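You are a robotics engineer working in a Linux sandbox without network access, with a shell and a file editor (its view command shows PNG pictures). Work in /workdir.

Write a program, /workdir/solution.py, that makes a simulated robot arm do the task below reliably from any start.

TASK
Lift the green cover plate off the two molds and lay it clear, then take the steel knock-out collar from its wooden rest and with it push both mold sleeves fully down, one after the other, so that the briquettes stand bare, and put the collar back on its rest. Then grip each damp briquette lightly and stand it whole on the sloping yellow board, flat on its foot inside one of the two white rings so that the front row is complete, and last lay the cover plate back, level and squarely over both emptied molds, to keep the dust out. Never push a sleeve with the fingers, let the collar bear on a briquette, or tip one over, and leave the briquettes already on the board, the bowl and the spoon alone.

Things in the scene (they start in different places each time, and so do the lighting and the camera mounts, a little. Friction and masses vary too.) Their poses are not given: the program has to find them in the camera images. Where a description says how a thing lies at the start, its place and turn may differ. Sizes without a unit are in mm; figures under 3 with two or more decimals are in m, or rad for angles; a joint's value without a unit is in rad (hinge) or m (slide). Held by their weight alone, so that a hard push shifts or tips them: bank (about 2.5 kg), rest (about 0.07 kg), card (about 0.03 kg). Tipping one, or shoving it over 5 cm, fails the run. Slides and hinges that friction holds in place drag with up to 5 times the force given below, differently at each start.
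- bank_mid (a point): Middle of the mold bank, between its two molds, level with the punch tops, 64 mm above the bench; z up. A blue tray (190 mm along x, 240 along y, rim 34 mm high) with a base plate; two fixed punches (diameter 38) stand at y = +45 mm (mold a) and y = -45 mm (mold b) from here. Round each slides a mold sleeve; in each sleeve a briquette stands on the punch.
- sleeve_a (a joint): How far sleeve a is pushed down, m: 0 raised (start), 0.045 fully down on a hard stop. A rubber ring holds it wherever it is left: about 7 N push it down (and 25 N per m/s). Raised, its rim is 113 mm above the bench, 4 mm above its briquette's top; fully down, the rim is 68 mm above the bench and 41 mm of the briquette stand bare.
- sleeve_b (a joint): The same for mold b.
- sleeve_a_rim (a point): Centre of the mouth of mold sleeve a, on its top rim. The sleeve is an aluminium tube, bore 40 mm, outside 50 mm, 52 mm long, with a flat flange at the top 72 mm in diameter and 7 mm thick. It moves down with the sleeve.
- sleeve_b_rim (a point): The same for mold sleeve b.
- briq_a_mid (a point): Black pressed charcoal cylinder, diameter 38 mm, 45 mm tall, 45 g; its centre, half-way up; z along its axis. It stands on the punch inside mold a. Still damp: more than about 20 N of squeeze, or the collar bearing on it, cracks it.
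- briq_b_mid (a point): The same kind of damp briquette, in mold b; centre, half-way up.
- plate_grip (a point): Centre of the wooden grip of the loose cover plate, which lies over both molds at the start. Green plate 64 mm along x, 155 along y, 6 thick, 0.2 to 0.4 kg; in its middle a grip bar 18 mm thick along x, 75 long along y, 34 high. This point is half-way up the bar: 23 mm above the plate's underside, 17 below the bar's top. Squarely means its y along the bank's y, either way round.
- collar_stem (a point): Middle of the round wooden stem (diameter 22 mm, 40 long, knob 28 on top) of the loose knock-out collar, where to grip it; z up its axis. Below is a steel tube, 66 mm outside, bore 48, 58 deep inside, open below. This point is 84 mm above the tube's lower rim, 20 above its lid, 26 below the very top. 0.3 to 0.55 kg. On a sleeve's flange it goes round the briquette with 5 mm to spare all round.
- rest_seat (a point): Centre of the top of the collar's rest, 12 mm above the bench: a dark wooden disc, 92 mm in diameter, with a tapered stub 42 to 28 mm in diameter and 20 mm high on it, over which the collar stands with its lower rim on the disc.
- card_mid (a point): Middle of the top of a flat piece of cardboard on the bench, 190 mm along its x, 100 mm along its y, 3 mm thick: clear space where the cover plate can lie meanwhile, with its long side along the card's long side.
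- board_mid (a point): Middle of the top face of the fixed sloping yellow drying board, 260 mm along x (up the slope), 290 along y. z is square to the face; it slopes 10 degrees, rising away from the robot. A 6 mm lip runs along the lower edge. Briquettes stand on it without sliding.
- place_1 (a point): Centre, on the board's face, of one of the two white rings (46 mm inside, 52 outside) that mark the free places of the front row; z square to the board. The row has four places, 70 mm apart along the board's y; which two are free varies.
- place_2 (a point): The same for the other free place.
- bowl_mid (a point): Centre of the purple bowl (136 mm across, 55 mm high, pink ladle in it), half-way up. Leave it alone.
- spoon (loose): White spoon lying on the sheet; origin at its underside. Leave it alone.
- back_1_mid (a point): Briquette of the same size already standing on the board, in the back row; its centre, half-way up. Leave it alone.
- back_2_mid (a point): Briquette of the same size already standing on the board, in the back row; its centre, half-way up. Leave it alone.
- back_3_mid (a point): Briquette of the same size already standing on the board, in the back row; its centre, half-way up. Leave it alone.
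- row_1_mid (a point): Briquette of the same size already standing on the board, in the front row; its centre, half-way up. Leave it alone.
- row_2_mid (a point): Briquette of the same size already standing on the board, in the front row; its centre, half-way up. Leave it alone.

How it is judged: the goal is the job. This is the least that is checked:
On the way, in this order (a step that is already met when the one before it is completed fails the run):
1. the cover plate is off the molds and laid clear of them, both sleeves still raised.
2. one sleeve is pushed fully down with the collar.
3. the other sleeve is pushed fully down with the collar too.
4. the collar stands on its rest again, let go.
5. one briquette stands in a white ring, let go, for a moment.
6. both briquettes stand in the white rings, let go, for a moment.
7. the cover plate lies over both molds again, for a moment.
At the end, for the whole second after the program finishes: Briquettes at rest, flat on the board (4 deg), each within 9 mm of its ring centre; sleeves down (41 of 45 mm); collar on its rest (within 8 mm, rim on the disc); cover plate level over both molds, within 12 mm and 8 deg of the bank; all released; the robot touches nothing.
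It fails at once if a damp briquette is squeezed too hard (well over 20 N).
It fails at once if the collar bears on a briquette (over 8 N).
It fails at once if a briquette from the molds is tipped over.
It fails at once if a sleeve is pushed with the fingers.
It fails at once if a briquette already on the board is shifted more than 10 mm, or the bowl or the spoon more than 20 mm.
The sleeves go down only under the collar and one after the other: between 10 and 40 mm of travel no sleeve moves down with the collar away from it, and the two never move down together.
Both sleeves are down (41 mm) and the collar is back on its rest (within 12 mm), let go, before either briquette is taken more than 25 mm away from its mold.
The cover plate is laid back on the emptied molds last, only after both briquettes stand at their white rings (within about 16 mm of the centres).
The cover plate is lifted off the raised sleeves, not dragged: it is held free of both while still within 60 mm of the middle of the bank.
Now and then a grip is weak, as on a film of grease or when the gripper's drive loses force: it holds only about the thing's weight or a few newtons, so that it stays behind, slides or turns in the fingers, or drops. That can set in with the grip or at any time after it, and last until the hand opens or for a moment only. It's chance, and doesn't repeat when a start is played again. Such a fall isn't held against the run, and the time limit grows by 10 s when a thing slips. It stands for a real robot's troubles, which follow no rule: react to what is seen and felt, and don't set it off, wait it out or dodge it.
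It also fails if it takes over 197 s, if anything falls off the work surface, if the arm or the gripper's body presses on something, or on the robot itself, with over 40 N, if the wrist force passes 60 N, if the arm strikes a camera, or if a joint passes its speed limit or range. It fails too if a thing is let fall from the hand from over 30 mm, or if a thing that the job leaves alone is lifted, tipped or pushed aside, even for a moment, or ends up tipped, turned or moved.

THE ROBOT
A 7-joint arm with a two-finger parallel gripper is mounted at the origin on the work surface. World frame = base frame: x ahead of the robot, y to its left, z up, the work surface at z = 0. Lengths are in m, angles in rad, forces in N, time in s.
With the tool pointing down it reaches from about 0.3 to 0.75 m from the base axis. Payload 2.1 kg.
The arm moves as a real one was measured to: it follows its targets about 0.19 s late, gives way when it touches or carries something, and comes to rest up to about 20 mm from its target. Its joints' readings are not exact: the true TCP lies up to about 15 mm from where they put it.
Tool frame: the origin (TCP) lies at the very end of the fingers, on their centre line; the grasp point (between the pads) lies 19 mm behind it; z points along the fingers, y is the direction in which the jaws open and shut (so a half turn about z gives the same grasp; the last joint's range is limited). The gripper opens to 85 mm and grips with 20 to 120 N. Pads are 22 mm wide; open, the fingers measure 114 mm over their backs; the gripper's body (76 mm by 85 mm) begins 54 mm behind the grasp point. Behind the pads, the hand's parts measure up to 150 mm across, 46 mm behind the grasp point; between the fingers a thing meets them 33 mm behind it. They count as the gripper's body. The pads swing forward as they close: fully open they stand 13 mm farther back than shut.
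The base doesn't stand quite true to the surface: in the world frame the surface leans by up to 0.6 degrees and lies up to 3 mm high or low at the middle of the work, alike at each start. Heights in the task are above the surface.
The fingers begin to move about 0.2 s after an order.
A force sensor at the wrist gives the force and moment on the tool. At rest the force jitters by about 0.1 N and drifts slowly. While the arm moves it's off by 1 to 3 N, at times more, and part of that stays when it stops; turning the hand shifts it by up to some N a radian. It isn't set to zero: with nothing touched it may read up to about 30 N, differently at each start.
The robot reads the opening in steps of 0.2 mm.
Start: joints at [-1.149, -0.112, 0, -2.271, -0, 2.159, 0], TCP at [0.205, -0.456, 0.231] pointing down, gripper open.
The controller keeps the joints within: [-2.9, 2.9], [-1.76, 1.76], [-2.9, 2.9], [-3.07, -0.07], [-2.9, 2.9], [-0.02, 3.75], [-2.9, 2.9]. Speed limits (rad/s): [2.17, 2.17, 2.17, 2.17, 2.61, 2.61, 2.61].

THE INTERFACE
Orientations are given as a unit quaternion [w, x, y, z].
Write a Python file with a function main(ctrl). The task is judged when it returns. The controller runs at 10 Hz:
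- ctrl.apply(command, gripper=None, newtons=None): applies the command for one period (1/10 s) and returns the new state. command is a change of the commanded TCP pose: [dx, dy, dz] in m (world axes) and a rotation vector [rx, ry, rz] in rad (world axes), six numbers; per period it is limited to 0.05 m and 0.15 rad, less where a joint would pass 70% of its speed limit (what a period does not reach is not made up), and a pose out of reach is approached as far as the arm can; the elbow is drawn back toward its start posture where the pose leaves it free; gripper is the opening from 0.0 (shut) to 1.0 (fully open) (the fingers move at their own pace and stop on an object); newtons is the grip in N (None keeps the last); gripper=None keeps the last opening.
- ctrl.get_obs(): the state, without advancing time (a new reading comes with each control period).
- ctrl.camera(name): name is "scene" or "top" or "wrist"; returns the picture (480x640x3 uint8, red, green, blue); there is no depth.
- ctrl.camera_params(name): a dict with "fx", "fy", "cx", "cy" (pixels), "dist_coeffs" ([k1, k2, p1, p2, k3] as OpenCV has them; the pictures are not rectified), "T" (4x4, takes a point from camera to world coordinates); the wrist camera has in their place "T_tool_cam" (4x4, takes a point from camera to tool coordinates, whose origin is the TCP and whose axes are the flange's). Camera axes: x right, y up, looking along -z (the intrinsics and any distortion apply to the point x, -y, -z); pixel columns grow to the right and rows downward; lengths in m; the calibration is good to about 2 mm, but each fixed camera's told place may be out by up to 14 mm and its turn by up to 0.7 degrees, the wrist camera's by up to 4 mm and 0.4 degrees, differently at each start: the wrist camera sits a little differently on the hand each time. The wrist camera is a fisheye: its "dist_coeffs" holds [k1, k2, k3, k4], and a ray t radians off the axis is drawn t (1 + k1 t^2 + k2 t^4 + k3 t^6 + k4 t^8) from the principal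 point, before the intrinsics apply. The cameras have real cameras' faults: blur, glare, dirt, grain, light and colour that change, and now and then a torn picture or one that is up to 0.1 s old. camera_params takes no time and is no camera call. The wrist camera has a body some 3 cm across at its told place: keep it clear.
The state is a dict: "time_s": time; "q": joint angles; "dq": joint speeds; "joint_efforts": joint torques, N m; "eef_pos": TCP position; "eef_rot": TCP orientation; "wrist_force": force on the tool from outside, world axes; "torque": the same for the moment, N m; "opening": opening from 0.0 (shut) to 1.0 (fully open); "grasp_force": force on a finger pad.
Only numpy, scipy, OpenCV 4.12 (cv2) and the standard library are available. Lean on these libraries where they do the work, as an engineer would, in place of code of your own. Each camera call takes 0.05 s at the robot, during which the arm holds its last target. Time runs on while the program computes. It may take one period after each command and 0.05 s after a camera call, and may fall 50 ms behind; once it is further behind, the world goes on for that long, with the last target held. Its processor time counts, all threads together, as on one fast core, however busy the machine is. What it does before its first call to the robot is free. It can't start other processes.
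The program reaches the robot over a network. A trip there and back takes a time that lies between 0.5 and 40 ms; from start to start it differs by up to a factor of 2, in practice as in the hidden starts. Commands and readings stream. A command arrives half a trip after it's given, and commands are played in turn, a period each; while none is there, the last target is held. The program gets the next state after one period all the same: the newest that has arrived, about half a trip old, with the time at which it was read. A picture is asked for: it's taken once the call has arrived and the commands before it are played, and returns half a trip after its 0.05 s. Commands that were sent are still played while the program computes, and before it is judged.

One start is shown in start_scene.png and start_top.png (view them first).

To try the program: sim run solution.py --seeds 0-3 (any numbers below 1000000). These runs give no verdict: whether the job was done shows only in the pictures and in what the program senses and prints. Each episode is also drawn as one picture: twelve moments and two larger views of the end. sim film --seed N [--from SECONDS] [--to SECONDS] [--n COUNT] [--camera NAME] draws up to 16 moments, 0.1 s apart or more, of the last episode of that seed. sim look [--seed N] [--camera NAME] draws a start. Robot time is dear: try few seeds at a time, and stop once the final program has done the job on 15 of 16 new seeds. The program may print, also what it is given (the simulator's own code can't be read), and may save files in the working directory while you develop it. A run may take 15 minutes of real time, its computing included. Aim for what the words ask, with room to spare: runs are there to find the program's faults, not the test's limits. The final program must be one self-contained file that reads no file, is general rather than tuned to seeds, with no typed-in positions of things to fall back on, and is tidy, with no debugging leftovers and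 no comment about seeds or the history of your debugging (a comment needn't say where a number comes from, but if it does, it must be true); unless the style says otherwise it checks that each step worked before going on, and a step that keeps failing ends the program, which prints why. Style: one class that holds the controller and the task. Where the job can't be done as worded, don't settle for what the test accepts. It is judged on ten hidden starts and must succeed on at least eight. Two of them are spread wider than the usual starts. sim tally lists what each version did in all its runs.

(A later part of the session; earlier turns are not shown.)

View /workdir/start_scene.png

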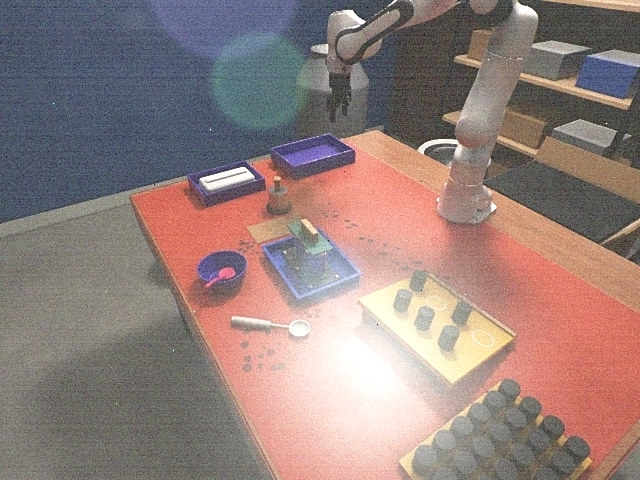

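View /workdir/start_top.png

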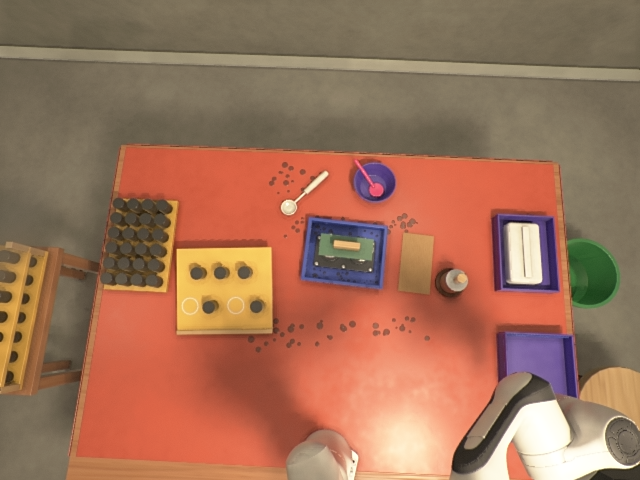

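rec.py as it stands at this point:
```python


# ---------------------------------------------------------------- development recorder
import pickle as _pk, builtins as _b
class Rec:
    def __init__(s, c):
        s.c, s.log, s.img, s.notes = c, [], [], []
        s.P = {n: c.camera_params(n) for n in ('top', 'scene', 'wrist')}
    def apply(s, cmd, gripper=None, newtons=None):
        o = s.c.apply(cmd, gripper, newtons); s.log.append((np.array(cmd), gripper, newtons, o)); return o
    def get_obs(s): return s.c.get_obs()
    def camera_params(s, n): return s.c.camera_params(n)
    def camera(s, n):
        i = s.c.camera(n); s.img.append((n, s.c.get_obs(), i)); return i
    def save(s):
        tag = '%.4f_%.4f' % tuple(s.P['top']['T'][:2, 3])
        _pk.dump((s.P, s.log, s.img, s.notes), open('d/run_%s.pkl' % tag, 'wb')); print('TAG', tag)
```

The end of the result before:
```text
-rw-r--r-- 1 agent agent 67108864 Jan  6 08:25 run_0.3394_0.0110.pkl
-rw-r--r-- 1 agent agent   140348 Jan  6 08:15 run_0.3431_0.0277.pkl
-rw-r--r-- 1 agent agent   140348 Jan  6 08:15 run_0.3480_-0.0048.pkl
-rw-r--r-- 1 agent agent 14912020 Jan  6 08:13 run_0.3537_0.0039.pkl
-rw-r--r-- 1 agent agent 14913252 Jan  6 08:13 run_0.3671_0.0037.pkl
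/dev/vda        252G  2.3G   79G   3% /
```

```bash
cd /workdir; sim film --seed 6 --from 76 --to 91 --n 16 --camera wrist;sim film --seed 6 --from 76 --to 91 --n 16 --camera scene
```

```text
picture: /workdir/pics/part_0_6.png
picture: /workdir/pics/part_1_6.png
```

View /workdir/pics/part_0_6.png

View /workdir/pics/part_1_6.png

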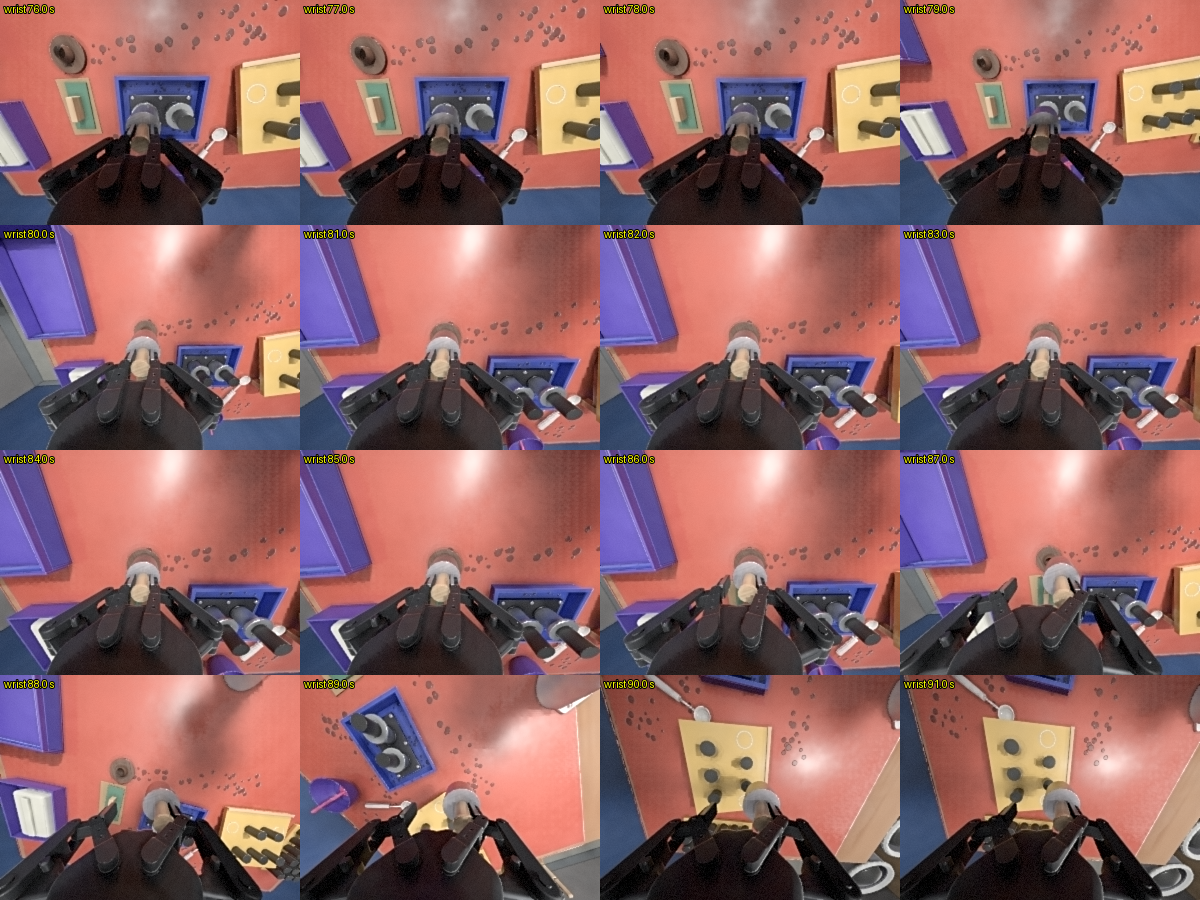

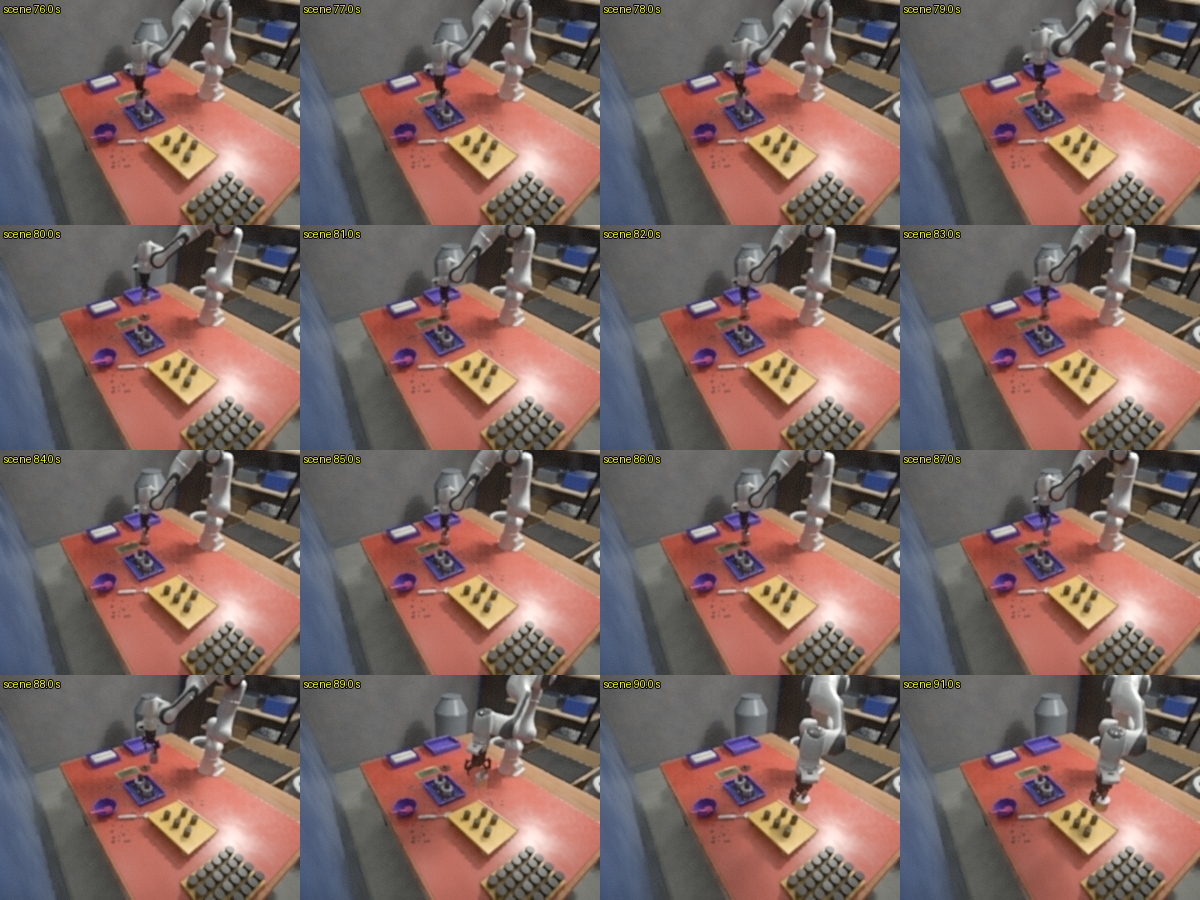

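```bash
cd /workdir; python3 - <<'E'
s=open('rec.py').read()
s=s.replace("_pk.dump((s.P, s.log, s.img, s.notes), open('d/run_%s.pkl' % tag, 'wb')); print('TAG', tag)",
"_pk.dump((s.P, s.log, s.notes), open('d/run_%s.pkl' % tag, 'wb')); print('TAG', tag)\n        for k in range(0, len(s.img), 50): _pk.dump(s.img[k:k+50], open('d/img_%s_%03d.pkl' % (tag, k), 'wb'))\n        _pk.dump(len(s.img), open('d/n_%s.pkl' % tag, 'wb'))")
open('rec.py','w').write(s)
E
cat > x1.py <<'E'
def _run(self):
    self.survey()
    self.bank=at(*self.bank[:3,3])
    for lift,N,press in ((.002,80,0),(.003,40,0),(.002,40,25),(.004,60,0),(.008,80,0)):
        spread = (.02, .02, .012, .004, .004, 0)
        self.collar = self.locate("collar", COLLAR, self.collar, spread, (.035, .015, 0), [self.hand_over(self.collar, .14, 0, .05)])
        self.open_to(.042)
        self.move(self.hand_over(self.collar, .125))
        self.move(self.hand_over(self.collar, LID_HEIGHT + .012), speed=.06, within=.001)
        self.touch(.04); z=self.tool[2,3]
        self.move(self.path[-1] @ at(z=-lift), within=.0007)
        rest=self.path[-1]; f0=self.state['wrist_force']
        def P(t): print(t,'z %.1f op %.1f gf %.1f'%((self.tool[2,3]-z)*1e3,self.opening*1e3,self.state['grasp_force']),(self.state['wrist_force']-f0).round(1))
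        print('=====',lift,N,z)
        for w in (.036,.032,.029,.027,.025,.023,.022,.021,.02,.018,.015,.01,0,0,0,0):
            self.wait(2 if lift==.002 and N==80 else 1,gripper=w/.085,newtons=N);P('close %.0f'%(w*1e3))
        self.look()
        self.weight=4.2; self.move(raised(rest,.012),speed=.05,within=.002);P('up')
        self.touch(.03);P('down');self.weight=0
        if press:
            s=self.path[-1]
            for d in list(np.arange(0,.04,.004))+list(np.arange(.04,-.001,-.004)): self.step(s@at(z=d),.1,True);P('press') if abs(d-.036)<1e-4 else 0
            self.settle(.002)
        for w in (.024,.027,.03,.033,.036,.039,.042,.042,.042,.042):
            self.wait(1,gripper=w/.085);P('open')
        self.move(raised(rest,.008),speed=.05,within=.002);P('up again');self.look()
        if (self.state['wrist_force']-f0)[2]<-2: print('STUCK');return
        self.move(raised(rest,.06))
BriquetteJob.run=_run
E
cat solution.py x1.py rec.py dev_tail.py > e4.py; time sim run e4.py --seeds 6
```

```text
seed 6: ran (92.88 s, 1.43 s of it while the program computed)
  peaks (forces smoothed over 0.04 s; joint_speed as a share of its limit): {'wrist_N': 26.25, 'joint_speed': 0.24}
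  printed:
       fit   1.1 survey [555.4 -70.5   0.    0.    0.   -2.9] d [ -0.6   1.5   0.    0.    0.  -50.5] sup 0.99 
       fit   1.1 survey [ 538.2 -330.4    0.     0.     0.     0.2] d [ 0.2 -0.4  0.   0.   0.   2.9] sup 0.74 
       fit   1.1 survey [542.4 299.8  50.    0.  -10.    6.1] d [ -7.6  -0.2   0.    0.   -0.  -50.3] sup 0.98 
       fit   4.1 collar [ 387.2 -319.1   19.9   -0.    -0.     0. ] d [-0.8 -7.1  7.9 -0.1 -0.6  0. ] sup 0.72 
    ===== 0.002 80 0.07712845450034216
    close 36 z 1.9 op 41.9 gf 0.0 [-0.2 -0.   0.2]
    close 32 z 1.9 op 36.1 gf 0.0 [-0.3  0.1  0. ]
    close 29 z 1.9 op 31.9 gf 0.0 [-0.2  0.   0.1]
    close 27 z 1.9 op 29.1 gf 0.0 [-0.3  0.1 -0. ]
    close 25 z 1.9 op 27.0 gf 0.0 [-0.2 -0.   0. ]
    close 23 z 2.0 op 24.9 gf 0.3 [ 0.4 -0.6 -0.2]
    close 22 z 2.1 op 23.5 gf 21.7 [ 0.4 -0.8 -0.3]
    close 21 z 2.1 op 22.8 gf 39.6 [ 0.4 -0.7  0.3]
    close 20 z 2.1 op 22.4 gf 59.1 [ 0.3 -0.7  0.1]
    close 18 z 2.2 op 21.7 gf 77.9 [ 0.5 -1.2  0. ]
    close 15 z 2.2 op 21.7 gf 77.9 [ 0.6 -1.2  0. ]
    close 10 z 2.2 op 21.7 gf 77.9 [ 0.6 -1.1 -0. ]
    close 0 z 2.2 op 21.7 gf 77.9 [ 0.6 -1.1  0.2]
    close 0 z 2.2 op 21.7 gf 77.9 [ 0.6 -0.9  0.1]
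    close 0 z 2.2 op 21.7 gf 77.9 [ 0.5 -1.2 -0. ]
    close 0 z 2.2 op 21.7 gf 77.9 [ 0.7 -1.1  0.2]
    up z 15.5 op 21.7 gf 78.1 [ 0.4  0.3 -4.2]
    down z 2.4 op 21.7 gf 78.0 [-0.9  1.2 -1.1]
    open z 2.4 op 21.7 gf 78.0 [-0.9  1.3 -1.1]
    open z 2.4 op 21.7 gf 78.0 [-1.   1.2 -1. ]
    open z 2.6 op 24.0 gf 8.5 [-0.5  0.8 -2.6]
    open z 3.2 op 27.0 gf 0.0 [-0.3  0.2 -0.2]
    open z 4.3 op 30.0 gf 0.0 [-0.2 -0.1 -0.2]
    open z 5.1 op 33.1 gf 0.0 [-0.1  0.1  0. ]
    open z 5.4 op 36.1 gf 0.0 [-0.2  0.2  0.2]
    open z 5.4 op 38.9 gf 0.0 [-0.3  0.2  0.1]
    open z 5.4 op 41.9 gf 0.0 [-0.3  0.2 -0. ]
    open z 5.4 op 41.9 gf 0.0 [-0.2  0.2  0.2]
    up again z 9.5 op 41.9 gf 0.0 [0.1 0.1 0. ]
       fit  22.9 collar [ 387.4 -317.4   20.5   -0.    -0.1    0. ] d [ 0.2  1.6  0.6 -0.1 -0.5 -0. ] sup 0.73 
    ===== 0.003 40 0.07715515300102391
    close 36 z 2.9 op 41.9 gf 0.0 [ 0.  -0.1 -0. ]
    close 32 z 2.9 op 41.9 gf 0.0 [-0.1  0.  -0.1]
    close 29 z 2.9 op 36.1 gf 0.0 [0.1 0.1 0. ]
    close 27 z 2.9 op 31.9 gf 0.0 [ 0.   0.1 -0. ]
    close 25 z 2.9 op 29.1 gf 0.0 [ 0.  -0.1 -0.3]
    close 23 z 2.9 op 27.0 gf 0.0 [ 0.  -0.1 -0.1]
    close 22 z 3.0 op 24.9 gf 0.4 [ 0.5 -1.  -0.5]
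    close 21 z 3.1 op 23.5 gf 21.6 [ 0.7 -0.6 -0.3]
    close 20 z 3.1 op 22.8 gf 39.0 [ 0.6 -0.6  0.3]
    close 18 z 3.1 op 22.8 gf 39.0 [ 0.7 -0.6  0.2]
    close 15 z 3.1 op 22.8 gf 39.0 [ 0.4 -0.7  0.2]
    close 10 z 3.1 op 22.8 gf 39.0 [ 0.7 -0.5  0.2]
    close 0 z 3.1 op 22.8 gf 39.0 [ 0.6 -0.9  0.2]
    close 0 z 3.1 op 22.8 gf 39.0 [ 0.6 -0.7  0.1]
    close 0 z 3.1 op 22.8 gf 39.0 [ 0.8 -0.6  0.1]
    close 0 z 3.1 op 22.8 gf 39.0 [ 0.6 -0.6  0.1]
    up z 16.5 op 22.8 gf 39.3 [ 0.3  0.4 -3.8]
    down z 3.2 op 22.8 gf 39.3 [-0.4  0.6 -1.2]
    open z 3.2 op 22.8 gf 39.3 [-0.5  0.7 -1.2]
    open z 3.2 op 22.8 gf 39.3 [-0.3  0.6 -1.3]
    open z 3.2 op 24.0 gf 8.5 [ 0.2  0.1 -3.4]
    open z 4.0 op 27.0 gf 0.7 [-0.1  0.5 -1.4]
    open z 5.0 op 30.0 gf 0.0 [-0.   0.2 -0.3]
    open z 5.8 op 33.1 gf 0.0 [ 0.1 -0.   0.1]
    open z 6.3 op 36.1 gf 0.0 [-0.   0.2 -0.1]
    open z 6.3 op 38.9 gf 0.0 [ 0.   0.2 -0.1]
    open z 6.3 op 41.9 gf 0.0 [-0.1  0.2 -0.2]
    open z 6.3 op 41.9 gf 0.0 [ 0.1  0.1 -0.2]
    up again z 10.4 op 41.9 gf 0.0 [ 0.1  0.1 -0.3]
       fit  39.8 collar [ 386.8 -316.4   20.4   -0.    -0.1    0. ] d [-0.7  1.  -0.1 -0.2 -0.5  0. ] sup 0.73 
    ===== 0.002 40 0.07713436506968079
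    close 36 z 1.8 op 41.9 gf 0.0 [ 0.  -0.   0.1]
    close 32 z 1.8 op 41.9 gf 0.0 [ 0.  -0.   0.2]
    close 29 z 1.8 op 36.1 gf 0.0 [0.1 0.1 0. ]
    close 27 z 1.8 op 31.9 gf 0.0 [ 0.1 -0.1  0.2]
    close 25 z 1.8 op 29.1 gf 0.0 [ 0.3 -0.2 -0. ]
    close 23 z 1.8 op 27.0 gf 0.0 [ 0.  -0.1 -0. ]
    close 22 z 2.0 op 24.9 gf 0.4 [ 0.3 -1.1 -0.3]
    close 21 z 2.0 op 23.5 gf 21.7 [ 0.3 -0.6 -0.4]
    close 20 z 2.1 op 22.8 gf 39.0 [ 0.4 -0.7  0.2]
    close 18 z 2.1 op 22.8 gf 39.1 [ 0.6 -0.7  0.1]
    close 15 z 2.0 op 22.8 gf 39.1 [ 0.5 -0.6  0.2]
    close 10 z 2.1 op 22.8 gf 39.1 [ 0.5 -0.9  0.2]
    close 0 z 2.0 op 22.8 gf 39.1 [ 0.6 -0.6  0.2]
    close 0 z 2.1 op 22.8 gf 39.1 [ 0.4 -0.8  0.1]
    close 0 z 2.1 op 22.8 gf 39.1 [ 0.5 -0.7  0.2]
    close 0 z 2.1 op 22.8 gf 39.1 [ 0.5 -0.9  0.3]
    up z 15.4 op 21.9 gf 47.8 [ 0.5 -0.2 -4. ]
    down z 5.7 op 21.9 gf 54.5 [-0.9  1.  -0.5]
    press z 4.6 op 21.9 gf 52.4 [-5.9  2.6 21.6]
    press z 4.4 op 22.1 gf 52.4 [-6.9  2.7 25.4]
    open z 5.4 op 21.9 gf 53.9 [-1.7  0.7  3.3]
    open z 5.4 op 21.9 gf 53.9 [-1.7  0.8  3.2]
    open z 5.1 op 24.0 gf 8.4 [-1.6  0.2  2.4]
    open z 4.1 op 27.0 gf 0.6 [-0.6  0.2 -1.3]
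    open z 3.0 op 30.0 gf 0.0 [-0.2 -0.1 -0.2]
    open z 2.9 op 33.1 gf 0.0 [ 0.2 -0.1 -0. ]
    open z 3.1 op 36.1 gf 0.0 [ 0.3 -0.3  0.1]
    open z 3.2 op 38.9 gf 0.0 [ 0.3 -0.3  0.2]
    open z 3.2 op 41.9 gf 0.0 [ 0.  -0.2  0.1]
    open z 3.2 op 41.9 gf 0.0 [ 0.1 -0.3  0. ]
    up again z 9.8 op 41.9 gf 0.0 [0.2 0.2 0.3]
       fit  59.7 collar [ 386.4 -314.2   20.6   -0.    -0.1    0. ] d [-0.4  2.2  0.2 -0.1 -0.6 -0. ] sup 0.74 
    ===== 0.004 60 0.07712101777360894
    close 36 z 3.9 op 41.9 gf 0.0 [-0.1  0.2 -0. ]
    close 32 z 3.9 op 41.9 gf 0.0 [-0.  -0.   0.1]
    close 29 z 3.9 op 36.1 gf 0.0 [-0.   0.1 -0.1]
    close 27 z 3.9 op 31.9 gf 0.0 [-0.2  0.1  0. ]
    close 25 z 3.9 op 29.1 gf 0.0 [0.  0.2 0.1]
    close 23 z 3.9 op 27.0 gf 0.0 [ 0.  0. -0.]
    close 22 z 4.0 op 24.9 gf 0.5 [ 0.6 -0.5 -0.3]
    close 21 z 4.1 op 23.5 gf 21.6 [ 0.8 -0.4 -0.1]
    close 20 z 4.1 op 22.8 gf 39.3 [ 0.7 -0.5  0.3]
    close 18 z 4.2 op 22.4 gf 58.5 [ 0.7 -0.5  0.4]
    close 15 z 4.2 op 22.4 gf 58.5 [ 0.8 -0.4  0.3]
    close 10 z 4.2 op 22.4 gf 58.5 [ 0.8 -0.3  0.3]
    close 0 z 4.2 op 22.4 gf 58.5 [ 0.7 -0.4  0.4]
    close 0 z 4.2 op 22.4 gf 58.5 [ 0.9 -0.3  0.4]
    close 0 z 4.2 op 22.4 gf 58.5 [ 0.8 -0.5  0.3]
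    close 0 z 4.2 op 22.4 gf 58.5 [ 0.6 -0.4  0.3]
    up z 17.5 op 22.4 gf 53.4 [ 0.2  0.1 -3.7]
    down z 4.0 op 22.4 gf 53.3 [-0.9  1.1 -0. ]
    open z 4.0 op 22.4 gf 53.3 [-0.8  1.  -0.3]
    open z 4.0 op 22.4 gf 53.3 [-0.9  1.1 -0.3]
    open z 4.0 op 24.0 gf 8.5 [ 0.4 -0.2 -2. ]
    open z 4.1 op 27.0 gf 0.9 [ 0.1 -0.8 -1.6]
    open z 4.1 op 30.0 gf 1.0 [ 0.2 -0.6 -1.6]
    open z 4.1 op 33.1 gf 0.9 [ 0.1 -0.8 -1.3]
    open z 4.5 op 36.1 gf 0.0 [ 0.   0.3 -0. ]
    open z 5.3 op 38.9 gf 0.0 [ 0.3  0.1 -0. ]
    open z 5.9 op 41.9 gf 0.0 [0.3 0.1 0.3]
    open z 6.1 op 41.9 gf 0.0 [0.3 0.1 0.2]
    up again z 11.6 op 41.9 gf 0.0 [0.2 0.3 0.1]
       fit  77.2 collar [ 385.9 -313.1   20.4   -0.    -0.2    0. ] d [-0.5  1.1 -0.2  0.  -0.5  0. ] sup 0.74 
    ===== 0.008 80 0.07714423679103485
    close 36 z 7.9 op 41.9 gf 0.0 [-0.2 -0.1 -0.1]
    close 32 z 7.9 op 41.9 gf 0.0 [-0.  -0.2 -0.1]
    close 29 z 7.9 op 36.1 gf 0.0 [-0.1 -0.2  0.2]
    close 27 z 7.9 op 31.9 gf 0.0 [-0.1 -0.3  0.2]
    close 25 z 7.9 op 29.1 gf 0.3 [ 0.3 -0.8  0.2]
    close 23 z 8.0 op 27.2 gf 6.9 [ 0.5 -1.  -0.6]
    close 22 z 8.0 op 25.6 gf 34.0 [ 0.6 -0.7  0. ]
    close 21 z 8.1 op 24.5 gf 67.5 [ 0.8 -0.7  0.3]
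    close 20 z 8.2 op 24.0 gf 78.1 [ 0.9 -0.7  0.6]
    close 18 z 8.2 op 24.0 gf 78.1 [ 0.9 -0.7  0.5]
    close 15 z 8.2 op 24.0 gf 78.1 [ 0.7 -0.8  0.6]
    close 10 z 8.2 op 24.0 gf 78.1 [ 0.7 -0.8  0.4]
    close 0 z 8.2 op 24.0 gf 78.1 [ 0.8 -0.9  0.5]
    close 0 z 8.1 op 24.0 gf 78.1 [ 0.7 -0.9  0.4]
    close 0 z 8.2 op 24.0 gf 78.1 [ 0.8 -0.6  0.5]
    close 0 z 8.2 op 24.0 gf 78.1 [ 0.6 -0.8  0.4]
    up z 21.5 op 24.0 gf 78.6 [-0.4 -0.1 -3.8]
    down z 8.2 op 24.0 gf 78.5 [-1.  -0.1 -0.4]
    open z 8.2 op 24.0 gf 78.5 [-1.  -0.  -0.5]
    open z 8.2 op 24.0 gf 78.5 [-1.1  0.  -0.4]
    open z 8.2 op 24.0 gf 78.5 [-1.  -0.1 -0.3]
    open z 8.5 op 27.0 gf 9.3 [ 0.3 -0.6 -1.6]
    open z 8.7 op 30.0 gf 0.0 [-0.2 -0.3 -0. ]
    open z 9.2 op 33.1 gf 0.0 [-0.1 -0.3 -0.2]
    open z 9.4 op 36.1 gf 0.0 [-0.1 -0.1 -0.2]
    open z 9.5 op 38.9 gf 0.0 [-0.2 -0.1 -0.1]
    open z 9.5 op 41.9 gf 0.0 [-0.  -0.2 -0.2]
    open z 9.5 op 41.9 gf 0.0 [-0.  -0.1 -0.2]
    up again z 15.6 op 41.9 gf 0.0 [-0.1 -0.2 -0. ]
    TAG 0.3394_0.0110
seed 6 drawn, picture: /workdir/pics/film_24_6.png
1 run

real	2m53.398s
user	0m0.064s
sys	0m0.020s
```

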